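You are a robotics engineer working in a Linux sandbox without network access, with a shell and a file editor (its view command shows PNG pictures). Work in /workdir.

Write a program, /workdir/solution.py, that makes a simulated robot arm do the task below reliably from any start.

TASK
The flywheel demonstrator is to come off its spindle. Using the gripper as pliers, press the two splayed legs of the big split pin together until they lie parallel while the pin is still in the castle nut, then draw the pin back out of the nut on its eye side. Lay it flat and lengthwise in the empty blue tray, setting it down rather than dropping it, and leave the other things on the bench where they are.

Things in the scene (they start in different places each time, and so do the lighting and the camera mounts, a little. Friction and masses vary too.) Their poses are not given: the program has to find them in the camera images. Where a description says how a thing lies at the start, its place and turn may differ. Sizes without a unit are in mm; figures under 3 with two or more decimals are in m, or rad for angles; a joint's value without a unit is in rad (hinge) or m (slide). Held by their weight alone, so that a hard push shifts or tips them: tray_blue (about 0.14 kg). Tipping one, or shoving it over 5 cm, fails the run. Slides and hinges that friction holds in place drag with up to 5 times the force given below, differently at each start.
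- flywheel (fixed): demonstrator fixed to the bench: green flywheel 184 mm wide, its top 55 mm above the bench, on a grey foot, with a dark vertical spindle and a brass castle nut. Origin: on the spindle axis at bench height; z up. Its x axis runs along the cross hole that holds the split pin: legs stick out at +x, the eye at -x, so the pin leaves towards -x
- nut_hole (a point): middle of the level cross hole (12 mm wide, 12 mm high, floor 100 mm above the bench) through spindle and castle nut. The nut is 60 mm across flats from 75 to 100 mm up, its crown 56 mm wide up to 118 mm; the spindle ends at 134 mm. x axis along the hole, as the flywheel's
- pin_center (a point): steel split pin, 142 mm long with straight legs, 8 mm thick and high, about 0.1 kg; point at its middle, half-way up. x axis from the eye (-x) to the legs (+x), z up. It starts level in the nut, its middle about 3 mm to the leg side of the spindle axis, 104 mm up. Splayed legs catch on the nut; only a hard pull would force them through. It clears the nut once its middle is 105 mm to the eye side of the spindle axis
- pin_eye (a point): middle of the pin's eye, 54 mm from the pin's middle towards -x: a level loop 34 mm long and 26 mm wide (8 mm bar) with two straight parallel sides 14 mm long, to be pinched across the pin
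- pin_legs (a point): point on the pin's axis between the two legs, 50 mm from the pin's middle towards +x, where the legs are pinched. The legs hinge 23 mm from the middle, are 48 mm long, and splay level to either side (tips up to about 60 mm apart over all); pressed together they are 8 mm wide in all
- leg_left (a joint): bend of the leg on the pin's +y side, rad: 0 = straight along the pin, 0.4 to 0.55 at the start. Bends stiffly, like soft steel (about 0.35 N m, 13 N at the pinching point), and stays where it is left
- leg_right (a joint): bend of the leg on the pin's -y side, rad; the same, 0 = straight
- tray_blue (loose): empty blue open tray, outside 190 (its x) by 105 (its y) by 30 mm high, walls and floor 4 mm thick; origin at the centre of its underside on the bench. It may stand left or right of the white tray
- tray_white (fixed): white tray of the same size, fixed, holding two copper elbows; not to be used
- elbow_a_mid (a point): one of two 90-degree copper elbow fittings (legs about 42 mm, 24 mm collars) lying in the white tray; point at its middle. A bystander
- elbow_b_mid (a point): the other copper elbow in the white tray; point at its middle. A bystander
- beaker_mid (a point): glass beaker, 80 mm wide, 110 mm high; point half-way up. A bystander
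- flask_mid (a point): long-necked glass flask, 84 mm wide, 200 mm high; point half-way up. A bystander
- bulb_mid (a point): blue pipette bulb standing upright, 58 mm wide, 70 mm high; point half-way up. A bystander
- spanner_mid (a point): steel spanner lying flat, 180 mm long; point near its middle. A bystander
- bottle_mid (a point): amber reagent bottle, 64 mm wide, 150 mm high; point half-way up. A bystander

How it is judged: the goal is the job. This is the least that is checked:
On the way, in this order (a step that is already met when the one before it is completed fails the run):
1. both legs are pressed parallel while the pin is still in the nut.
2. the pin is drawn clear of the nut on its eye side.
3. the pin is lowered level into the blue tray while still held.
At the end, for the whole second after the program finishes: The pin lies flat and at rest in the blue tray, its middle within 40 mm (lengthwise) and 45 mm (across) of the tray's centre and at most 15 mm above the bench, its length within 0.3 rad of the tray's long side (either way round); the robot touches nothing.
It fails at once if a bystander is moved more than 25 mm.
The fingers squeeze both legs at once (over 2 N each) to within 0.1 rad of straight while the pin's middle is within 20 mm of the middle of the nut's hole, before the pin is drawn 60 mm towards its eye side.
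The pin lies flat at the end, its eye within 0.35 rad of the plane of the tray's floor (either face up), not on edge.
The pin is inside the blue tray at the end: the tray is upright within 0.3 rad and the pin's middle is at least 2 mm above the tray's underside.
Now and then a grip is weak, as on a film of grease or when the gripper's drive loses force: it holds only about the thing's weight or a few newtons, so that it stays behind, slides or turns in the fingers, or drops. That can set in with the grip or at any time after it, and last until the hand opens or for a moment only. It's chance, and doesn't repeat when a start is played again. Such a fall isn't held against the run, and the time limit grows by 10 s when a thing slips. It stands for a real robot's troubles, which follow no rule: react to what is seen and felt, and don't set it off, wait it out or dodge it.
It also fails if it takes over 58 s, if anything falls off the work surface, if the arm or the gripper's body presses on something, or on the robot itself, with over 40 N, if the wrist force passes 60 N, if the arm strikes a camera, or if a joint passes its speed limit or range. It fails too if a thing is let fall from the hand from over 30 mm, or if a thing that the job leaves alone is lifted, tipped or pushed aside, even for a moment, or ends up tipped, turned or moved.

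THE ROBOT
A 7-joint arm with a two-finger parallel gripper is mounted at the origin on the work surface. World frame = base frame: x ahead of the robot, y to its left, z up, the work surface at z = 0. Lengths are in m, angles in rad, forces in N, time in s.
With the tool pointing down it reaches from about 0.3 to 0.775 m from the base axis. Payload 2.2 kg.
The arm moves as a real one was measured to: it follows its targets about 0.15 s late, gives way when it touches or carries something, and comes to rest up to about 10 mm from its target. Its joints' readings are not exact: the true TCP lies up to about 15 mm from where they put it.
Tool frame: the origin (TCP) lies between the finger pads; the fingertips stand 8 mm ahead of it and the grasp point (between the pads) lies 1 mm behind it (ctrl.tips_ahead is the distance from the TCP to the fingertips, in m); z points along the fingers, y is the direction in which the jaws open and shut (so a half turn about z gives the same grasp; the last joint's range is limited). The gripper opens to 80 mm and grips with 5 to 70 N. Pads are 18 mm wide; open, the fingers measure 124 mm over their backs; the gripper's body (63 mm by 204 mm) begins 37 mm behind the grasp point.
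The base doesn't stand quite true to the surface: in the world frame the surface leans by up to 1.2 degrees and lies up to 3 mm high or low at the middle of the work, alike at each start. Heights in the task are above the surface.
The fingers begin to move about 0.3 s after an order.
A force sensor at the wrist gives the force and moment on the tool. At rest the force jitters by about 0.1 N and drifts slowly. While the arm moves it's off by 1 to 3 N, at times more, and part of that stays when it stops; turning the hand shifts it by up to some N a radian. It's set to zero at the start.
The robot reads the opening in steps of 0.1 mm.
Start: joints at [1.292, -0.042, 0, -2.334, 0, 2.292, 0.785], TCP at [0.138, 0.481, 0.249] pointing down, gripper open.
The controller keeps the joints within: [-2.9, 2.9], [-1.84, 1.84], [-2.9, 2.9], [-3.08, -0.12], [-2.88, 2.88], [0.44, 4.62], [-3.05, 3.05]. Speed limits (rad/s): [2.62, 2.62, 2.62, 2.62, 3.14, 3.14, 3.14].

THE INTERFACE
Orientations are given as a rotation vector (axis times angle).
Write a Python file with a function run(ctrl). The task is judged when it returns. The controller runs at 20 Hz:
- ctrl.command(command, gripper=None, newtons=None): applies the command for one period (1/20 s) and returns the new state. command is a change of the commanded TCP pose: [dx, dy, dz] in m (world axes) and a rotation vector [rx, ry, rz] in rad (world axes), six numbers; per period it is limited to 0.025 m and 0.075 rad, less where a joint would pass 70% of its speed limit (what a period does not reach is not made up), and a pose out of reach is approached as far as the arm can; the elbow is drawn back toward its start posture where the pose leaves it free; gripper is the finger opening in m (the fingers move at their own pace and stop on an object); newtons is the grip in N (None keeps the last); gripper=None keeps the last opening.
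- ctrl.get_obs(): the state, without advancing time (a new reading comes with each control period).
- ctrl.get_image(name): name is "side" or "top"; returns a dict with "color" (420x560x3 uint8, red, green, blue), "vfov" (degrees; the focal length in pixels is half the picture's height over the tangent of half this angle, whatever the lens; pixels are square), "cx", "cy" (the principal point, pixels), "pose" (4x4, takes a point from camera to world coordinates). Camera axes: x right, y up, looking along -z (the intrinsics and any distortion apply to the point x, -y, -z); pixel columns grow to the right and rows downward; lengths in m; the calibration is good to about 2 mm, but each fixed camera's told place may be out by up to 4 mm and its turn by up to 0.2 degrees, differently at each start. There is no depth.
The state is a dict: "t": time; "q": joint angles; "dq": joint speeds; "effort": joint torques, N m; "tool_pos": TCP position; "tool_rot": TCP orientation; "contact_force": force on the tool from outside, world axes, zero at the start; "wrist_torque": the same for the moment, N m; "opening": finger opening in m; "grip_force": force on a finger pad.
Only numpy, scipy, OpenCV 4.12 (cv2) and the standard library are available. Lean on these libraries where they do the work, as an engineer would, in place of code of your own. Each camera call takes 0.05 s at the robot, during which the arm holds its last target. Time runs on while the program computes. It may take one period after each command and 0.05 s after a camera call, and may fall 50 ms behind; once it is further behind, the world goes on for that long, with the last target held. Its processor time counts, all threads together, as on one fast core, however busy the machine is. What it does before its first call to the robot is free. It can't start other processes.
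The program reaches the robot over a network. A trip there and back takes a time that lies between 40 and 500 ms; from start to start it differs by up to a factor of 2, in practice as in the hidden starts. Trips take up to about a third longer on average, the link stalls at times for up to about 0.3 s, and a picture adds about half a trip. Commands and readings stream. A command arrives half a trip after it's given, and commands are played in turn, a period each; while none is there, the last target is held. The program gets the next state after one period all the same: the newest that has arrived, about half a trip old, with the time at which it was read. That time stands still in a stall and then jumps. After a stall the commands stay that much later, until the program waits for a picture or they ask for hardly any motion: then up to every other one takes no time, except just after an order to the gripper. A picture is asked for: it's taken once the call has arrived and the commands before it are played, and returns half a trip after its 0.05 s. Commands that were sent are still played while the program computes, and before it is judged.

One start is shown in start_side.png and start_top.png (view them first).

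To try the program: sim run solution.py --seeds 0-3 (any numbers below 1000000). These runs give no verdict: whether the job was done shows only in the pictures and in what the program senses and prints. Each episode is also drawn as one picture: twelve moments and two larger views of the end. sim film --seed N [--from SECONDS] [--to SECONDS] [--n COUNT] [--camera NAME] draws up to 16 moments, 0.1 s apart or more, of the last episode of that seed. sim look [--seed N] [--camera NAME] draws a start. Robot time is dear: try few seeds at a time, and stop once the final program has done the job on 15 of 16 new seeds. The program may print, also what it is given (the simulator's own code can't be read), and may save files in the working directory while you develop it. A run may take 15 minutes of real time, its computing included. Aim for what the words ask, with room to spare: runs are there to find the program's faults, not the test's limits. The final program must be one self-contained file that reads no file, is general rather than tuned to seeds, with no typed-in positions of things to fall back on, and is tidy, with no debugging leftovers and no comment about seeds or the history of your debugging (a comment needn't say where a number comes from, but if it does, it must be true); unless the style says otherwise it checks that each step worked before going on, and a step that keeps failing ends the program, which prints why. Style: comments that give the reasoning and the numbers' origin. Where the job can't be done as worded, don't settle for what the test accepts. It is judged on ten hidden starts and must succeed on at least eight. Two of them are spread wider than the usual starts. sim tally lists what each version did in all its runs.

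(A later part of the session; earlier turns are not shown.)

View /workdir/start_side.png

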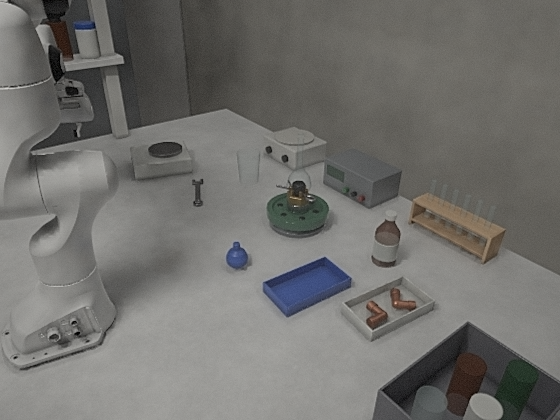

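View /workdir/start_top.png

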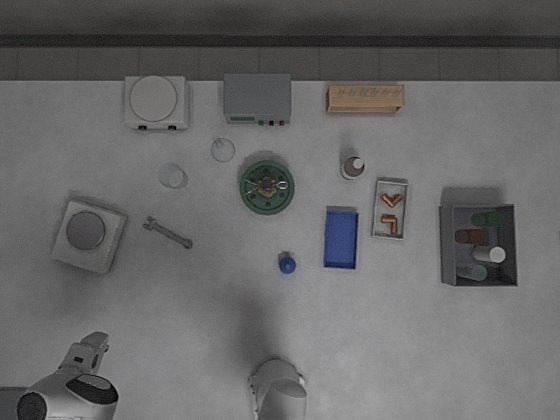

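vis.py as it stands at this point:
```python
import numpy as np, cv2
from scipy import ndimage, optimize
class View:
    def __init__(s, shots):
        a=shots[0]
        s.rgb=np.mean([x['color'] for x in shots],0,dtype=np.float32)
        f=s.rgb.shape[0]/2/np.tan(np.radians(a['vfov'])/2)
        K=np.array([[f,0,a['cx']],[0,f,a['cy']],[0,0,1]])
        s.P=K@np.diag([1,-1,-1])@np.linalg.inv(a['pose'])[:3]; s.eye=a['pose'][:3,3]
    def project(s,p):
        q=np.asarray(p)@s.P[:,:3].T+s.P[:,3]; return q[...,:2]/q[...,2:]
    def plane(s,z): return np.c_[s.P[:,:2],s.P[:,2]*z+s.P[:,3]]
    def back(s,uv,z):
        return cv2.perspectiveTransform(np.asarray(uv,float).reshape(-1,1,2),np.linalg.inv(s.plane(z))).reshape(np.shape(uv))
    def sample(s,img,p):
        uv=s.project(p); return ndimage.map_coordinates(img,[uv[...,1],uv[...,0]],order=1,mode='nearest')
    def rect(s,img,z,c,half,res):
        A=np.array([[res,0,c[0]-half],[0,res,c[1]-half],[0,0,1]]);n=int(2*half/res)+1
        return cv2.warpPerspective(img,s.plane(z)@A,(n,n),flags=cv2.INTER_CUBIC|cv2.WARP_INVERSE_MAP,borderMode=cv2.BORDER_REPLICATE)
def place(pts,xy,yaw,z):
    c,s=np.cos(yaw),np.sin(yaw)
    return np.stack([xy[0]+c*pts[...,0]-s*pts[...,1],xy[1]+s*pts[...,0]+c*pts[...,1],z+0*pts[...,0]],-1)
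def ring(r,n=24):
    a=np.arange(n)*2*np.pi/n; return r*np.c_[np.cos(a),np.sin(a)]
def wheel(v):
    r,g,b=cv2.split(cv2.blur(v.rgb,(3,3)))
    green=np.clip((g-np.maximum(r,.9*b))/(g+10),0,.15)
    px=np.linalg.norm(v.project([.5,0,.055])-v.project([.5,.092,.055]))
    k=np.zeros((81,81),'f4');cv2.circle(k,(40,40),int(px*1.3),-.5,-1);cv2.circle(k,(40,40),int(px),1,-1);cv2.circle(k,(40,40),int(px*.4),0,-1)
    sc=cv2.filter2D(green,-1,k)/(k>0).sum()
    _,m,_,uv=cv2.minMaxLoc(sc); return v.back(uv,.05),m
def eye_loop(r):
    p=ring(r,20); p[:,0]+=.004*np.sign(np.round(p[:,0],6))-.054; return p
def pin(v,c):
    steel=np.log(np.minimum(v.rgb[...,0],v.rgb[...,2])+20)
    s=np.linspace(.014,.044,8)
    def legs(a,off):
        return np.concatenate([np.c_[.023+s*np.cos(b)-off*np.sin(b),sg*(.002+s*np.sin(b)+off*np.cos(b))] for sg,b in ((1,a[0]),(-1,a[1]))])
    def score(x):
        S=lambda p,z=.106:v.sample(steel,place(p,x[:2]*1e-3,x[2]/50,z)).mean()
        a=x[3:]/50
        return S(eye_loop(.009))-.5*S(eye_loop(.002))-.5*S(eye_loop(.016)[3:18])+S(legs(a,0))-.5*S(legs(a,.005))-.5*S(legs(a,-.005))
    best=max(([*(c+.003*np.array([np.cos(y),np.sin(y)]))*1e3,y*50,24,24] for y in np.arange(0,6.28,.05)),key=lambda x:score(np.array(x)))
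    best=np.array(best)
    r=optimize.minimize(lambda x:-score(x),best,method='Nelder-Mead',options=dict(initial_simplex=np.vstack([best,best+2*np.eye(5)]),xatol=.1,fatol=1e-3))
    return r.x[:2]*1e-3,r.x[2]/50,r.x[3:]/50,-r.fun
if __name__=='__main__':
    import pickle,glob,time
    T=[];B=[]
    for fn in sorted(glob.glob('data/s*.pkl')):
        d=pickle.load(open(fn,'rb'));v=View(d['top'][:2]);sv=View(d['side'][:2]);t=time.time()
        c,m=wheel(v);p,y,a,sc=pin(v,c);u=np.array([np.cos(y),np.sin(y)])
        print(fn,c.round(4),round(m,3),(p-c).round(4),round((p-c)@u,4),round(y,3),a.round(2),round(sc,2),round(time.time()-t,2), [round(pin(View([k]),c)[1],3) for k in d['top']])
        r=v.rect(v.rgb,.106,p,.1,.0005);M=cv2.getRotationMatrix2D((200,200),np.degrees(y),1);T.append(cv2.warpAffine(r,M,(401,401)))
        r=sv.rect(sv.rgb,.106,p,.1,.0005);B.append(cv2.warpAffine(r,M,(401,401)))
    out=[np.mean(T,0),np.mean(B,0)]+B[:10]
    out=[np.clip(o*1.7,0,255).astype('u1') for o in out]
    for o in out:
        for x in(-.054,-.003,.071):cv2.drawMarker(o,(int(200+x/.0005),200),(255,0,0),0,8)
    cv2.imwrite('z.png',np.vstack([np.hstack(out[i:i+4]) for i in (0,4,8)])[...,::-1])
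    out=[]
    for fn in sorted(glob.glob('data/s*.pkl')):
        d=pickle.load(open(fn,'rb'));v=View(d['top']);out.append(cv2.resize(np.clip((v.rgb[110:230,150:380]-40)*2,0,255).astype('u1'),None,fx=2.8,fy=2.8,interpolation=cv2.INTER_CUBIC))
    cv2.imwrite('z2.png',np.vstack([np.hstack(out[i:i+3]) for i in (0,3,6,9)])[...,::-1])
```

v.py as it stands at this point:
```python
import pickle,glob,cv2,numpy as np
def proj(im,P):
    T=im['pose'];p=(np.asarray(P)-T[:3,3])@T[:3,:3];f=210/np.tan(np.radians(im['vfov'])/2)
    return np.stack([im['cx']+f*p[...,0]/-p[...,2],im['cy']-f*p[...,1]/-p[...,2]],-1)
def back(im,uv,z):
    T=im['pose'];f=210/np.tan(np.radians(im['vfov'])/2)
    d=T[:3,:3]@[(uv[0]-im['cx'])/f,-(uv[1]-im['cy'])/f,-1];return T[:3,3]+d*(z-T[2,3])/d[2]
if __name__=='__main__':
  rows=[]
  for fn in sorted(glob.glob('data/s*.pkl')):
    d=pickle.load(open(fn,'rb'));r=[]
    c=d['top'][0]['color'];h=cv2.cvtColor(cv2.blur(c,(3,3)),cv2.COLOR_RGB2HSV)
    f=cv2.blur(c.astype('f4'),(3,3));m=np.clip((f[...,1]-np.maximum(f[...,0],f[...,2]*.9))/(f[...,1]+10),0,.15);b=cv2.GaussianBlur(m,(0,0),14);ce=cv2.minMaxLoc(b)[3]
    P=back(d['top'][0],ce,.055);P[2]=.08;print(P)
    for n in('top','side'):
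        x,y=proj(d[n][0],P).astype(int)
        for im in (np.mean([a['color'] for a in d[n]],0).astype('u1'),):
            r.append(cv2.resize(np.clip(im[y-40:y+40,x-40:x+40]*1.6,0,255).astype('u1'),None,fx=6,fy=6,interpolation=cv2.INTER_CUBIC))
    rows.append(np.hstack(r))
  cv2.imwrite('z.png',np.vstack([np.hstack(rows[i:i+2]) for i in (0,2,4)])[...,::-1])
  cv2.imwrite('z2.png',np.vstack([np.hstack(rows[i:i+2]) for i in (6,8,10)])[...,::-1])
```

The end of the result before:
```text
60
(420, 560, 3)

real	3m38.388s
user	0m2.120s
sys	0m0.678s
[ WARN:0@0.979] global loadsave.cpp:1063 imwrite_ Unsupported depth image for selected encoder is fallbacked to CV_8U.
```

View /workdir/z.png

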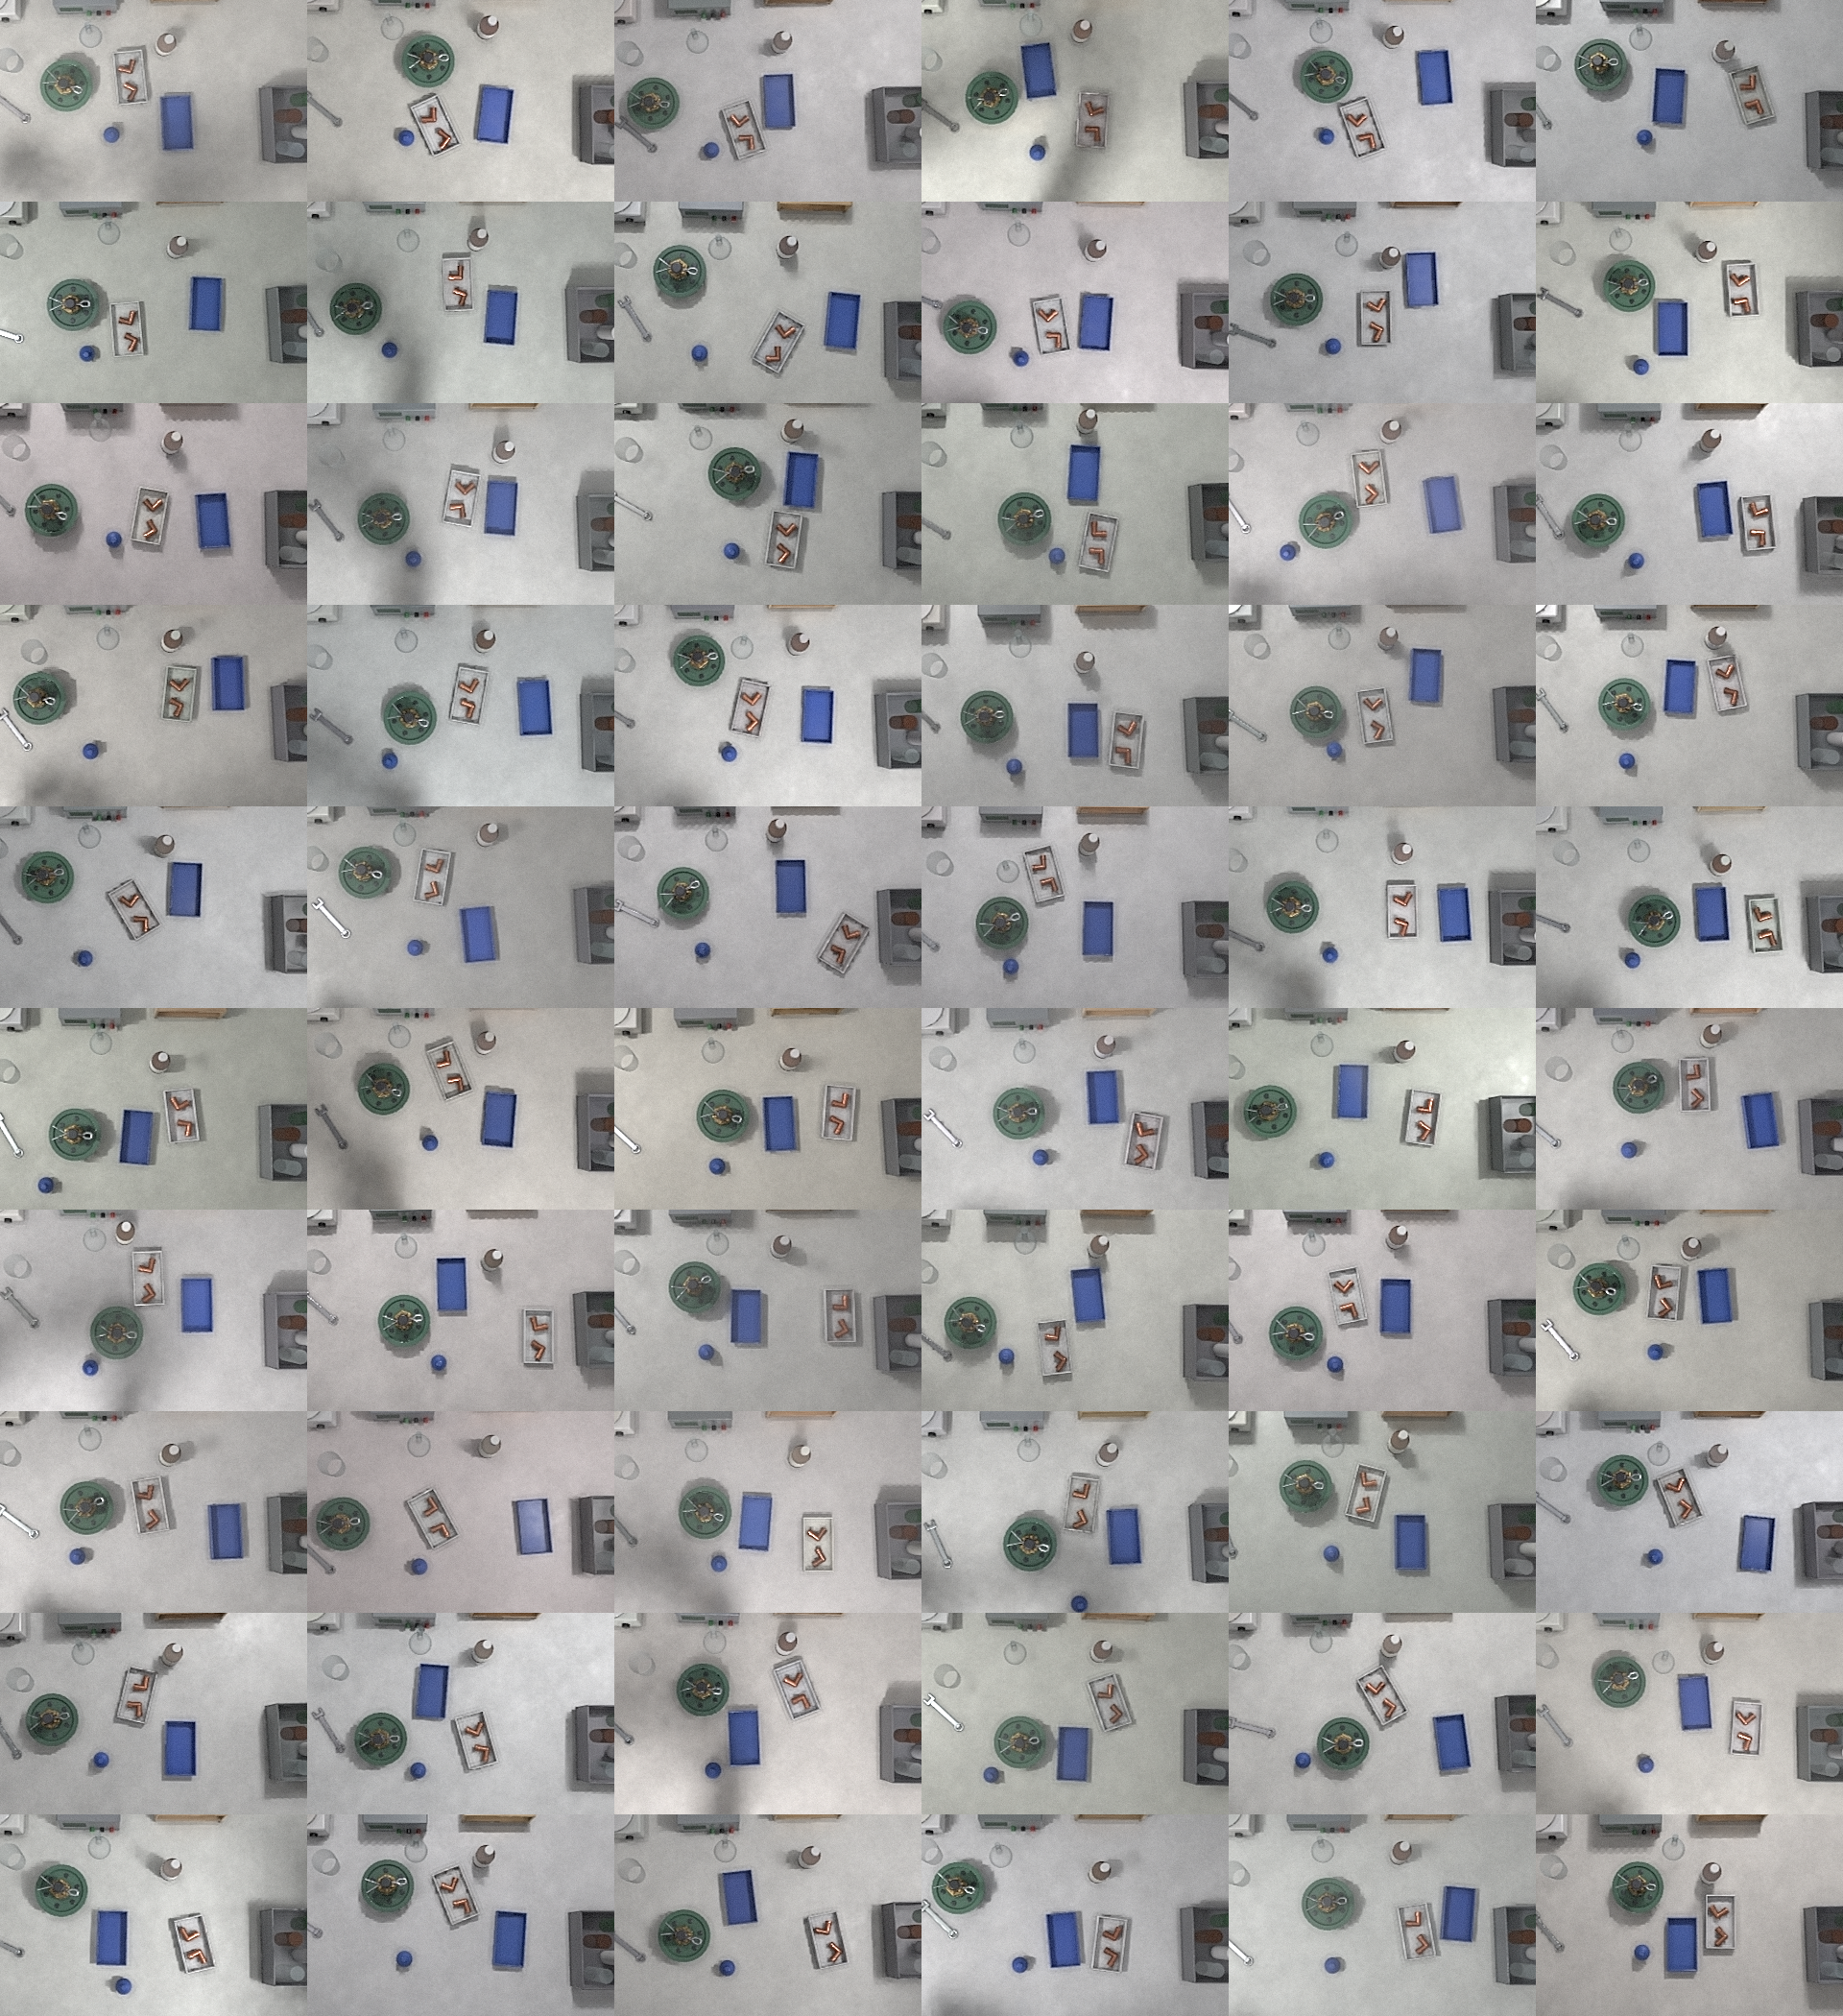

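```bash
cd /workdir; cat > p1.py <<'E'
"""Close the legs of a split pin, draw it from its castle nut and lay it in the blue tray.

The top camera gives the layout. Camera and arm can disagree by 20 mm, more than the job allows,
so the hand then feels for the spindle and works from there. Every grip is checked, and a pin that
has slipped is looked for and taken again.

Lengths are in m, angles in rad, forces in N. Sizes come from the task description unless marked
as measured. The hand is always yawed so that its x axis points from the pin's eye to its legs.
"""
import itertools
from dataclasses import dataclass

import cv2
import numpy as np
from scipy import ndimage, optimize
from scipy.spatial.transform import Rotation

UP = np.array([0.0, 0.0, 1.0])
PERIOD = 0.05

# Flywheel and nut, heights above the bench.
WHEEL_RADIUS, WHEEL_TOP = 0.092, 0.055
SPINDLE_RADIUS, SPINDLE_TOP = 0.019, 0.134   # radius measured by gripping the spindle
PIN_HEIGHT = 0.104

# Pin, along its axis from its middle.
PIN_START = 0.003       # the middle starts this far to the leg side of the spindle
PIN_CLEAR = -0.105      # and is out of the nut here
EYE, HINGE, TIP = -0.054, 0.023, 0.071
EYE_WIDTH, PIN_WIDTH = 0.026, 0.008

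TRAY_LENGTH, TRAY_WIDTH, TRAY_HEIGHT, TRAY_FLOOR = 0.190, 0.105, 0.030, 0.004

# Hand, from the TCP.
TIPS_AHEAD, PAD_HALF_WIDTH = 0.008, 0.009
BODY_HALF_SIZE = np.array([0.0315, 0.102, 0.05])
BODY_CENTRE = np.array([0.0, 0.0, -0.038 - BODY_HALF_SIZE[2]])

TRAVEL_HEIGHT = 0.225   # fingertips and pin pass over the tallest thing, the 200 mm flask


class Failure(Exception):
    """A step cannot be completed; the message says why."""


# ---------------------------------------------------------------------------------- geometry

def heading(yaw):
    return np.array([np.cos(yaw), np.sin(yaw), 0.0])


def at_height(point, z):
    return np.array([point[0], point[1], z])


def hand_rotation(yaw, roll=0.0):
    """Fingers down and jaws across `yaw`, then rolled about the `yaw` direction."""
    return Rotation.from_euler("xz", [np.pi + roll, yaw])


def placed(points, origin, yaw):
    """World positions of the level outline `points` (n x 2) put at `origin`, turned by `yaw`."""
    return origin + points[:, :1] * heading(yaw) + points[:, 1:] * heading(yaw + np.pi / 2)


def circle(radius, count, phase=0.0):
    angles = phase + np.arange(count) * 2 * np.pi / count
    return radius * np.c_[np.cos(angles), np.sin(angles)]


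def eye_outline(radius):
    """The eye as two half circles 8 mm apart; radius 9 mm is the middle of its bar."""
    points = circle(radius, 16, np.pi / 16)
    points[:, 0] += EYE + 0.004 * np.sign(points[:, 0])
    return points


def maximise(score, start, steps):
    """Local maximum of `score`; `steps` sets the scale of each unknown."""
    start, steps = np.asarray(start, float), np.asarray(steps, float)
    simplex = np.vstack([np.zeros(len(start)), np.eye(len(start))])
    fit = optimize.minimize(lambda x: -score(start + x * steps), simplex[0], method="Nelder-Mead",
                            options={"initial_simplex": simplex, "xatol": 0.05, "fatol": np.inf})
    return start + fit.x * steps, -fit.fun


# ------------------------------------------------------------------------------------ vision

class View:
    """The mean of some pictures from one camera, with that camera's projection."""

    def __init__(self, shots):
        shot = shots[0]
        self.rgb = np.mean([s["color"] for s in shots], axis=0, dtype=np.float32)
        focal = self.rgb.shape[0] / 2 / np.tan(np.radians(shot["vfov"]) / 2)
        intrinsics = np.array([[focal, 0, shot["cx"]], [0, focal, shot["cy"]], [0, 0, 1]])
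        self.matrix = intrinsics @ np.diag([1, -1, -1]) @ np.linalg.inv(shot["pose"])[:3]

    def project(self, points):
        pixels = points @ self.matrix[:, :3].T + self.matrix[:, 3]
        return pixels[..., :2] / pixels[..., 2:]

    def sample(self, image, points):
        pixels = self.project(points)
        return ndimage.map_coordinates(image, [pixels[..., 1], pixels[..., 0]], order=1,
                                       mode="nearest")


class Plan:
    """A picture redrawn to scale on the level plane at height `z`, over the arm's reach."""

    CELL = 0.003    # about one pixel of the top camera
    CORNER, SIZE = (0.20, -0.58), (230, 350)

    def __init__(self, view, image, z):
        self.z = z
        to_world = np.array([[self.CELL, 0, self.CORNER[0]], [0, self.CELL, self.CORNER[1]],
                             [0, 0, z], [0, 0, 1]])
        self.image = cv2.warpPerspective(image, view.matrix @ to_world, self.SIZE,
                                         flags=cv2.INTER_LINEAR | cv2.WARP_INVERSE_MAP)

    def point(self, cell):
        return np.append(np.add(self.CORNER, np.multiply(cell, self.CELL)), self.z)

    def mean_over(self, outline):
        """For every cell, the picture's mean over `outline` (n x 2) centred on that cell."""
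        cells = np.rint(outline / self.CELL).astype(int)
        half = np.abs(cells).max()
        kernel = np.zeros((2 * half + 1, 2 * half + 1), np.float32)
        np.add.at(kernel, (cells[:, 1] + half, cells[:, 0] + half), 1 / len(cells))
        return cv2.filter2D(self.image, -1, kernel)

    def mean_over_band(self, inner, outer):
        radii = np.arange(inner, outer, self.CELL)
        return self.mean_over(np.vstack([circle(radius, 120) for radius in radii]))

    def peak(self, scores):
        _, best, _, cell = cv2.minMaxLoc(scores)
        return self.point(cell), best


def find_wheel(top):
    """Rough place of the spindle, at pin height: the middle of a green disc of the right size."""
    red, green, blue = cv2.split(cv2.blur(top.rgb, (3, 3)))
    greenness = np.clip((green - np.maximum(red, 0.9 * blue)) / (green + 10), 0, 0.15) / 0.15
    plan = Plan(top, greenness, WHEEL_TOP - 0.005)
    centre, score = plan.peak(plan.mean_over_band(0.070, WHEEL_RADIUS)
                              - plan.mean_over_band(WHEEL_RADIUS + 0.003, 0.110))
    if score < 0.3:
        raise Failure("the flywheel is not in the top picture")
    return at_height(centre, PIN_HEIGHT)


def find_splayed_pin(top, wheel):
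    """Middle and yaw of the pin in the nut, by fitting its eye and legs to the picture."""
    # Steel is bright in both red and blue; the green wheel and the brass nut are not.
    steel = np.log(np.minimum(top.rgb[..., 0], top.rgb[..., 2]) + 20)
    eye = np.vstack([eye_outline(0.009), eye_outline(0.002), eye_outline(0.016)])
    eye_weights = np.repeat([1, -0.5, -0.5], 16) / 16
    along, across = (grid.ravel() for grid in
                     np.meshgrid(np.linspace(0.014, 0.044, 8), [0, 0.005, -0.005]))
    leg_weights = np.repeat([1, -0.5, -0.5], 8) / 16
    # The wheel's six dark holes (measured in the pictures) stand at fixed angles to the pin and
    # steady the yaw when a leg catches no light.
    holes = np.vstack([circle(0.060, 6, np.pi / 6 + turn) for turn in (0, 0.2, -0.2)])
    hole_weights = np.repeat([-1, 0.5, 0.5], 6) / 6
    weights = np.concatenate([eye_weights, leg_weights, leg_weights, hole_weights])

    def score(unknowns):
        x, y, yaw, splay = unknowns
        leg = placed(np.c_[along, across], np.array([HINGE, 0.002, 0]), splay)[:, :2]
        pin = placed(np.vstack([eye, leg, leg * [1, -1]]), np.array([x, y, PIN_HEIGHT + 0.002]), yaw)
        web = placed(holes - [PIN_START, 0], np.array([x, y, WHEEL_TOP - 0.008]), yaw)
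        return top.sample(steel, np.vstack([pin, web])) @ weights

    starts = [[*(wheel + PIN_START * heading(yaw))[:2], yaw, 0.48]
              for yaw in np.arange(-np.pi / 2, 3 * np.pi / 2, 0.05)]
    (x, y, yaw, _), fit = maximise(score, max(starts, key=score), [0.002, 0.002, 0.04, 0.04])
    if fit < 0.3:
        raise Failure("no split pin is seen in the nut")
    return np.array([x, y, PIN_HEIGHT]), yaw


def find_blue_things(top):
    """Centre and yaw of the blue tray, and the place of the blue bulb (None if unseen)."""
    red, _, blue = cv2.split(top.rgb)
    plan = Plan(top, (blue - red) / (blue + 10), TRAY_HEIGHT / 2)
    contours, _ = cv2.findContours((plan.image > 0.22).astype(np.uint8), cv2.RETR_EXTERNAL,
                                   cv2.CHAIN_APPROX_NONE)
    tray = bulb = None
    for contour in contours:
        centre, size, degrees = cv2.minAreaRect(contour)
        short, long = np.sort(size) * plan.CELL
        if abs(long - TRAY_LENGTH) < 0.025 and abs(short - TRAY_WIDTH) < 0.025:
            yaw = np.radians(degrees + (90 if size[1] > size[0] else 0))
            tray = at_height(plan.point(centre), 0), (yaw + np.pi / 2) % np.pi - np.pi / 2
        elif 0.04 < short and long < 0.08:
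            bulb = plan.point(centre)
    if tray is None:
        raise Failure("the blue tray is not in the top picture")
    return *tray, bulb


def find_bottle(top):
    """The bottle shows from above as a brown shoulder round a white cap."""
    red, green, blue = cv2.split(top.rgb)
    brown = Plan(top, np.clip((red - (green + blue) / 2) / (red + 10), 0, 0.15) / 0.15, 0.11)
    bright = Plan(top, np.log(blue + 10), 0.15)
    shoulder = brown.mean_over_band(0.016, 0.030) - brown.mean_over_band(0.038, 0.050)
    cap = bright.mean_over_band(0.003, 0.012) - bright.mean_over_band(0.018, 0.024)
    centre, score = brown.peak(np.minimum(shoulder, cap))
    return centre, score


def find_flask(top):
    """The flask shows only as a faint dark circle, which has to be there on every side."""
    grey = np.log(top.rgb.mean(axis=2) + 10)
    plan = Plan(top, np.clip(cv2.medianBlur(grey, 5) - grey, -0.06, 0.06), 0.042)
    arcs = np.split(circle(0.041, 120), 6)
    sides = np.sort([plan.mean_over(arc) for arc in arcs], axis=0)
    return plan.peak(sides[:3].mean(axis=0))


def column_points(centre, *steps):
    """Surface points of an upright round thing made of `steps` of (radius, top height)."""
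    return np.vstack([placed(circle(radius, max(12, int(500 * radius))), at_height(centre, z), 0)
                      for radius, height in steps for z in np.arange(height, 0.03, -0.01)])
E
cat > t1.py <<'E'
from p1 import *
import pickle,glob,time
def views():
    for f in sorted(glob.glob('data/s*.pkl')):
        d=pickle.load(open(f,'rb'));yield f[5:8],View(d['top'][:2])
    for f in sorted(glob.glob('looks/t*')):
        s=dict(d['top'][0]);s['color']=cv2.imread(f)[...,::-1];yield f[7:10],View([s])
if __name__=='__main__':
  O=[]
  for n,v in views():
    t=time.time();w=find_wheel(v);p,y=find_splayed_pin(v,w);tr,ty,bu=find_blue_things(v);bo,s1=find_bottle(v);fl,s2=find_flask(v)
    print(n,w.round(3)[:2],((p-w)*1e3).round(1)[:2],round(y,2),tr.round(3)[:2],round(ty,2),bu is not None,bo.round(2)[:2],round(s1,2),fl.round(2)[:2],round(s2,3),round(time.time()-t,2))
    im=np.clip(v.rgb*1.4,0,255).astype('u1');P=lambda q:tuple(v.project(q).round().astype(int))
    cv2.line(im,P(p-.14*heading(y)),P(p-.07*heading(y)),(255,0,0));cv2.line(im,P(p+.04*heading(y)),P(p+.1*heading(y)),(255,0,0))
    cv2.polylines(im,[v.project(placed(np.array([[1,1],[1,-1],[-1,-1],[-1,1]])*[.095,.0525],tr+[0,0,.03],ty)).round().astype('i4')],True,(255,255,0))
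    for q,c in((bu,(255,0,0)),(bo,(0,255,0)),(fl,(255,0,255))):
        if q is not None:cv2.drawMarker(im,P(q),c,0,8)
    cv2.putText(im,n,(175,300),0,.5,(0,0,0));O.append(im[115:315,170:410])
  cv2.imwrite('z.png',np.vstack([np.hstack(O[i:i+8]) for i in range(0,72,8)])[...,::-1])
E
python3 t1.py
```

View /workdir/z.png

```text
s00 [0.47  0.038] [-0.2  4.3] 1.12 [ 0.595 -0.385] -0.12 True [ 0.71 -0.23] 0.34 [0.78 0.01] 0.031 0.3
s01 [0.485 0.242] [-4.6  3.3] 1.99 [ 0.64  -0.154] 0.07 True [ 0.64 -0.27] 0.65 [0.77 0.06] 0.025 0.25
s02 [0.626 0.05 ] [1.1 5. ] 1.19 [ 0.552 -0.239] 0.0 True [ 0.71 -0.15] 0.6 [0.79 0.06] 0.024 0.23
s03 [0.599 0.083] [-1.   2.8] 1.35 [ 0.494 -0.266] 0.12 True [ 0.73 -0.23] 0.42 [0.78 0.04] 0.023 0.22
s04 [0.602 0.182] [0.1 4.3] 1.19 [ 0.5   -0.412] 0.06 True [ 0.73 -0.24] 0.36 [0.77 0.07] 0.027 0.23
s05 [0.476 0.158] [0.2 2.9] 1.66 [ 0.537 -0.185] 0.02 True [ 0.77 -0.19] 0.33 [0.76 0.08] 0.029 0.22
s06 [ 0.677 -0.001] [-3.3  5.3] 1.46 [ 0.545 -0.323] 0.12 True [ 0.75 -0.21] 0.53 [ 0.86 -0.11] 0.02 0.24
s07 [0.542 0.113] [-0.5  2.6] 1.34 [ 0.59  -0.191] 0.0 True [ 0.89 -0.19] 0.45 [0.88 0.33] 0.015 0.22
s08 [0.563 0.218] [-2.3  2.2] 1.82 [ 0.555 -0.413] -0.08 True [ 0.71 -0.22] 0.48 [ 0.77 -0.02] 0.026 0.22
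s09 [0.659 0.119] [-1.3  5.3] 1.81 [ 0.444 -0.066] 0.07 True [ 0.75 -0.25] 0.48 [0.73 0.38] 0.017 0.22
s10 [0.671 0.149] [0.6 3.5] 1.24 [ 0.454 -0.083] 0.05 True [ 0.72 -0.17] 0.48 [ 0.36 -0.58] 0.017 0.22
s11 [0.413 0.188] [-0.2  0.7] 1.16 [ 0.42  -0.415] -0.06 True [ 0.7  -0.29] 0.54 [ 0.52 -0.23] 0.018 0.22
100 [0.602 0.164] [-0.5  5.1] 1.18 [ 0.468 -0.23 ] 0.0 True [ 0.67 -0.04] 0.32 [0.78 0.08] 0.026 0.23
101 [ 0.689 -0.031] [1.5 0.9] 1.56 [ 0.498 -0.271] -0.14 True [ 0.8  -0.24] 0.5 [0.81 0.1 ] 0.034 0.17
102 [0.539 0.26 ] [0.4 3.3] 1.43 [ 0.547 -0.189] 0.03 True [ 0.75 -0.19] 0.3 [0.76 0.1 ] 0.019 0.18
103 [0.56  0.149] [-3.7  5.2] 1.84 [ 0.66  -0.016] 0.11 True [ 0.79 -0.17] 0.57 [0.82 0.01] 0.026 0.18
104 [0.632 0.053] [-1.2 -1.2] 1.21 [ 0.632 -0.34 ] 0.06 True [ 0.76 -0.18] 0.47 [0.8  0.07] 0.034 0.22
105 [0.674 0.167] [1.7 4.4] 1.56 [ 0.566 -0.074] -0.08 True [0.67 0.17] 0.43 [0.77 0.03] 0.032 0.23
106 [0.539 0.14 ] [-1.5  5.6] 1.56 [ 0.542 -0.336] -0.07 True [ 0.74 -0.23] 0.31 [0.8  0.01] 0.025 0.23
107 [0.527 0.227] [3.1 2. ] 0.76 [ 0.494 -0.292] -0.1 True [ 0.76 -0.2 ] 0.43 [0.77 0.04] 0.033 0.23
108 [0.659 0.167] [0.7 0.9] 1.4 [ 0.481 -0.414] -0.12 True [ 0.73 -0.21] 0.38 [0.74 0.02] 0.035 0.23
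109 [0.461 0.227] [-2.1 -2.2] 1.38 [ 0.476 -0.222] -0.1 True [ 0.72 -0.22] 0.47 [0.79 0.05] 0.03 0.24
110 [0.557 0.158] [1.2 1.2] 1.56 [ 0.632 -0.291] 0.02 True [ 0.89 -0.38] 0.49 [ 0.75 -0.02] 0.024 0.23
111 [0.605 0.068] [-2.4  0.6] 1.72 [ 0.455 -0.086] 0.0 True [ 0.72 -0.2 ] 0.5 [0.77 0.1 ] 0.024 0.24
112 [0.527 0.215] [0.4 2.6] 1.11 [ 0.486 -0.36 ] 0.05 True [ 0.76 -0.21] 0.42 [ 0.44 -0.11] 0.014 0.23
113 [0.497 0.128] [-2.1  1.9] 1.65 [ 0.534 -0.293] -0.09 True [ 0.61 -0.15] 0.39 [0.78 0.09] 0.03 0.22
114 [ 0.653 -0.028] [-2.8  2.4] 1.75 [ 0.635 -0.27 ] -0.12 True [ 0.8  -0.23] 0.5 [0.78 0.09] 0.035 0.24
115 [0.494 0.035] [-0.7 -0.8] 1.88 [ 0.664 -0.183] -0.08 True [ 0.83 -0.19] 0.46 [0.79 0.04] 0.023 0.23
116 [0.485 0.056] [-1.1  1.1] 1.94 [ 0.543 -0.365] 0.11 True [ 0.79 -0.17] 0.39 [0.8  0.12] 0.035 0.22
117 [0.491 0.176] [0.1 1.3] 1.44 [ 0.529 -0.238] 0.09 True [ 0.77 -0.22] 0.56 [0.72 0.35] 0.015 0.19
118 [0.575 0.257] [2.8 4. ] 1.21 [ 0.628 -0.42 ] 0.0 True [ 0.77 -0.21] 0.54 [0.79 0.01] 0.027 0.23
119 [0.503 0.035] [-1.2  1.8] 1.24 [ 0.541 -0.414] 0.02 True [ 0.77 -0.23] 0.67 [0.78 0.05] 0.041 0.23
120 [0.707 0.098] [-1.7  1.4] 1.72 [ 0.509 -0.326] -0.07 True [ 0.76 -0.26] 0.53 [ 0.76 -0.05] 0.027 0.23
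121 [0.509 0.167] [-1.1  3.4] 1.67 [ 0.46  -0.176] 0.0 True [ 0.7  -0.18] 0.31 [0.7  0.37] 0.015 0.23
122 [0.524 0.089] [1.  5.1] 1.32 [ 0.657 -0.308] -0.07 True [ 0.78 -0.17] 0.33 [0.79 0.01] 0.021 0.21
123 [0.551 0.086] [1.9 0.9] 1.28 [ 0.618 -0.115] -0.08 True [ 0.78 -0.24] 0.43 [0.76 0.06] 0.027 0.24
124 [0.656 0.23 ] [-4.2  3.6] 1.79 [ 0.612 -0.266] -0.07 True [ 0.75 -0.18] 0.43 [0.8  0.08] 0.036 0.24
125 [0.671 0.194] [-1.8  1.3] 1.3 [ 0.45  -0.207] 0.09 True [ 0.79 -0.24] 0.35 [0.81 0.05] 0.029 0.23
126 [0.599 0.155] [-2.6  0. ] 2.02 [ 0.623 -0.233] 0.0 True [ 0.81 -0.18] 0.56 [0.76 0.35] 0.019 0.23
127 [0.491 0.113] [-0.9  0.4] 1.93 [ 0.471 -0.229] -0.03 True [ 0.7  -0.01] 0.37 [0.67 0.09] 0.022 0.24
128 [0.548 0.17 ] [ 1.8 -1.7] 1.37 [ 0.521 -0.407] 0.03 True [ 0.73 -0.21] 0.52 [0.78 0.05] 0.03 0.22
129 [ 0.5   -0.019] [-5.7  1.9] 1.95 [ 0.524 -0.23 ] 0.04 True [ 0.69 -0.25] 0.62 [0.75 0.03] 0.028 0.23
130 [0.458 0.131] [-1.4  5.8] 1.49 [ 0.446 -0.085] -0.1 True [ 0.7  -0.17] 0.5 [0.78 0.04] 0.023 0.23
131 [0.617 0.128] [-0.1  0.7] 1.24 [ 0.509 -0.286] -0.11 True [ 0.77 -0.23] 0.4 [0.81 0.07] 0.034 0.22
132 [0.521 0.014] [1.4 3.7] 1.29 [ 0.494 -0.188] 0.03 True [ 0.71 -0.22] 0.45 [0.76 0.05] 0.024 0.24
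133 [0.53  0.053] [-0.6  5.5] 1.64 [ 0.589 -0.249] 0.02 True [ 0.76 -0.25] 0.4 [ 0.49 -0.39] 0.021 0.23
134 [0.539 0.251] [-2.5  1.8] 1.82 [ 0.612 -0.04 ] -0.02 True [ 0.74 -0.22] 0.55 [0.78 0.07] 0.035 0.23
135 [0.623 0.032] [-3.1  2.7] 2.01 [ 0.504 -0.402] 0.1 True [ 0.79 -0.22] 0.46 [0.79 0.09] 0.031 0.22
136 [ 0.467 -0.013] [-1.9  1. ] 1.44 [ 0.566 -0.305] 0.0 True [ 0.81 -0.05] 0.56 [0.8  0.07] 0.035 0.22
137 [0.509 0.056] [0.5 2.8] 1.69 [ 0.644 -0.116] 0.0 True [ 0.72 -0.25] 0.4 [0.78 0.05] 0.025 0.22
138 [0.629 0.113] [-1.3  5.4] 1.97 [ 0.528 -0.068] 0.0 True [ 0.76 -0.19] 0.35 [0.79 0.03] 0.031 0.24
139 [0.503 0.224] [2.4 3.8] 1.16 [ 0.603 -0.196] 0.08 True [ 0.76 -0.23] 0.47 [0.69 0.4 ] 0.017 0.23
140 [0.467 0.158] [1.3 2.8] 1.3 [ 0.564 -0.196] -0.03 True [ 0.8 -0.2] 0.47 [0.78 0.1 ] 0.019 0.22
141 [0.623 0.173] [-0.1  4.2] 1.27 [ 0.601 -0.241] 0.06 True [ 0.55 -0.04] 0.32 [0.77 0.07] 0.031 0.23
142 [0.563 0.092] [-0.2  2.9] 1.88 [ 0.476 -0.404] 0.0 True [ 0.74 -0.2 ] 0.4 [0.81 0.08] 0.04 0.24
143 [0.506 0.272] [-2.  -0.2] 1.73 [ 0.493 -0.41 ] 0.06 True [ 0.56 -0.02] 0.28 [0.79 0.  ] 0.038 0.23
144 [0.545 0.077] [-1.7  0.9] 1.22 [ 0.509 -0.103] -0.1 True [ 0.73 -0.26] 0.36 [0.77 0.11] 0.032 0.22
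145 [0.434 0.014] [1.6 4.8] 1.3 [ 0.459 -0.321] 0.04 True [ 0.74 -0.26] 0.36 [0.77 0.02] 0.034 0.22
146 [0.638 0.125] [2.4 3.4] 1.42 [ 0.44  -0.247] 0.0 True [ 0.79 -0.2 ] 0.44 [0.79 0.03] 0.016 0.21
147 [0.659 0.092] [-0.6  1.8] 1.63 [ 0.433 -0.388] -0.11 True [ 0.89 -0.36] 0.54 [ 0.76 -0.04] 0.025 0.22
148 [0.527 0.212] [-1.   2.6] 1.74 [ 0.422 -0.241] 0.0 True [ 0.89 -0.36] 0.55 [0.76 0.1 ] 0.025 0.21
149 [0.458 0.137] [-1.2  1.2] 1.6 [ 0.631 -0.045] -0.09 True [ 0.89 -0.38] 0.54 [ 0.8 -0. ] 0.021 0.21
150 [0.632 0.083] [-2.5  3.2] 1.38 [ 0.462 -0.061] 0.03 True [ 0.78 -0.21] 0.44 [0.81 0.04] 0.029 0.22
151 [0.446 0.05 ] [-1.8  2.4] 1.71 [ 0.404 -0.138] -0.04 True [ 0.76 -0.24] 0.44 [0.76 0.07] 0.024 0.23
152 [ 0.44  -0.007] [0.2 2.9] 1.62 [ 0.443 -0.395] 0.1 True [ 0.78 -0.18] 0.34 [ 0.67 -0.12] 0.015 0.22
153 [0.659 0.101] [2.2 1.2] 1.78 [ 0.587 -0.169] 0.06 True [ 0.76 -0.23] 0.39 [ 0.73 -0.05] 0.026 0.21
154 [0.635 0.182] [0.1 0.8] 1.29 [0.467 0.005] 0.0 True [ 0.49 -0.25] 0.33 [0.79 0.05] 0.033 0.22
155 [0.65  0.113] [1.3 0. ] 1.68 [ 0.461 -0.322] -0.09 True [ 0.89 -0.17] 0.48 [ 0.66 -0.08] 0.017 0.22
156 [0.476 0.152] [-1.  -1.5] 1.21 [ 0.614 -0.047] 0.11 True [ 0.75 -0.29] 0.42 [0.78 0.01] 0.028 0.23
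157 [0.647 0.269] [-1.8  0.4] 1.29 [ 0.46  -0.105] 0.08 True [ 0.69 -0.23] 0.56 [0.76 0.12] 0.037 0.23
158 [0.587 0.047] [0.2 3.4] 1.64 [ 0.551 -0.422] -0.11 True [ 0.76 -0.21] 0.47 [0.78 0.07] 0.039 0.2
159 [0.647 0.038] [0.7 4.1] 1.39 [ 0.442 -0.119] 0.0 True [ 0.89 -0.38] 0.48 [ 0.78 -0.09] 0.022 0.23
```

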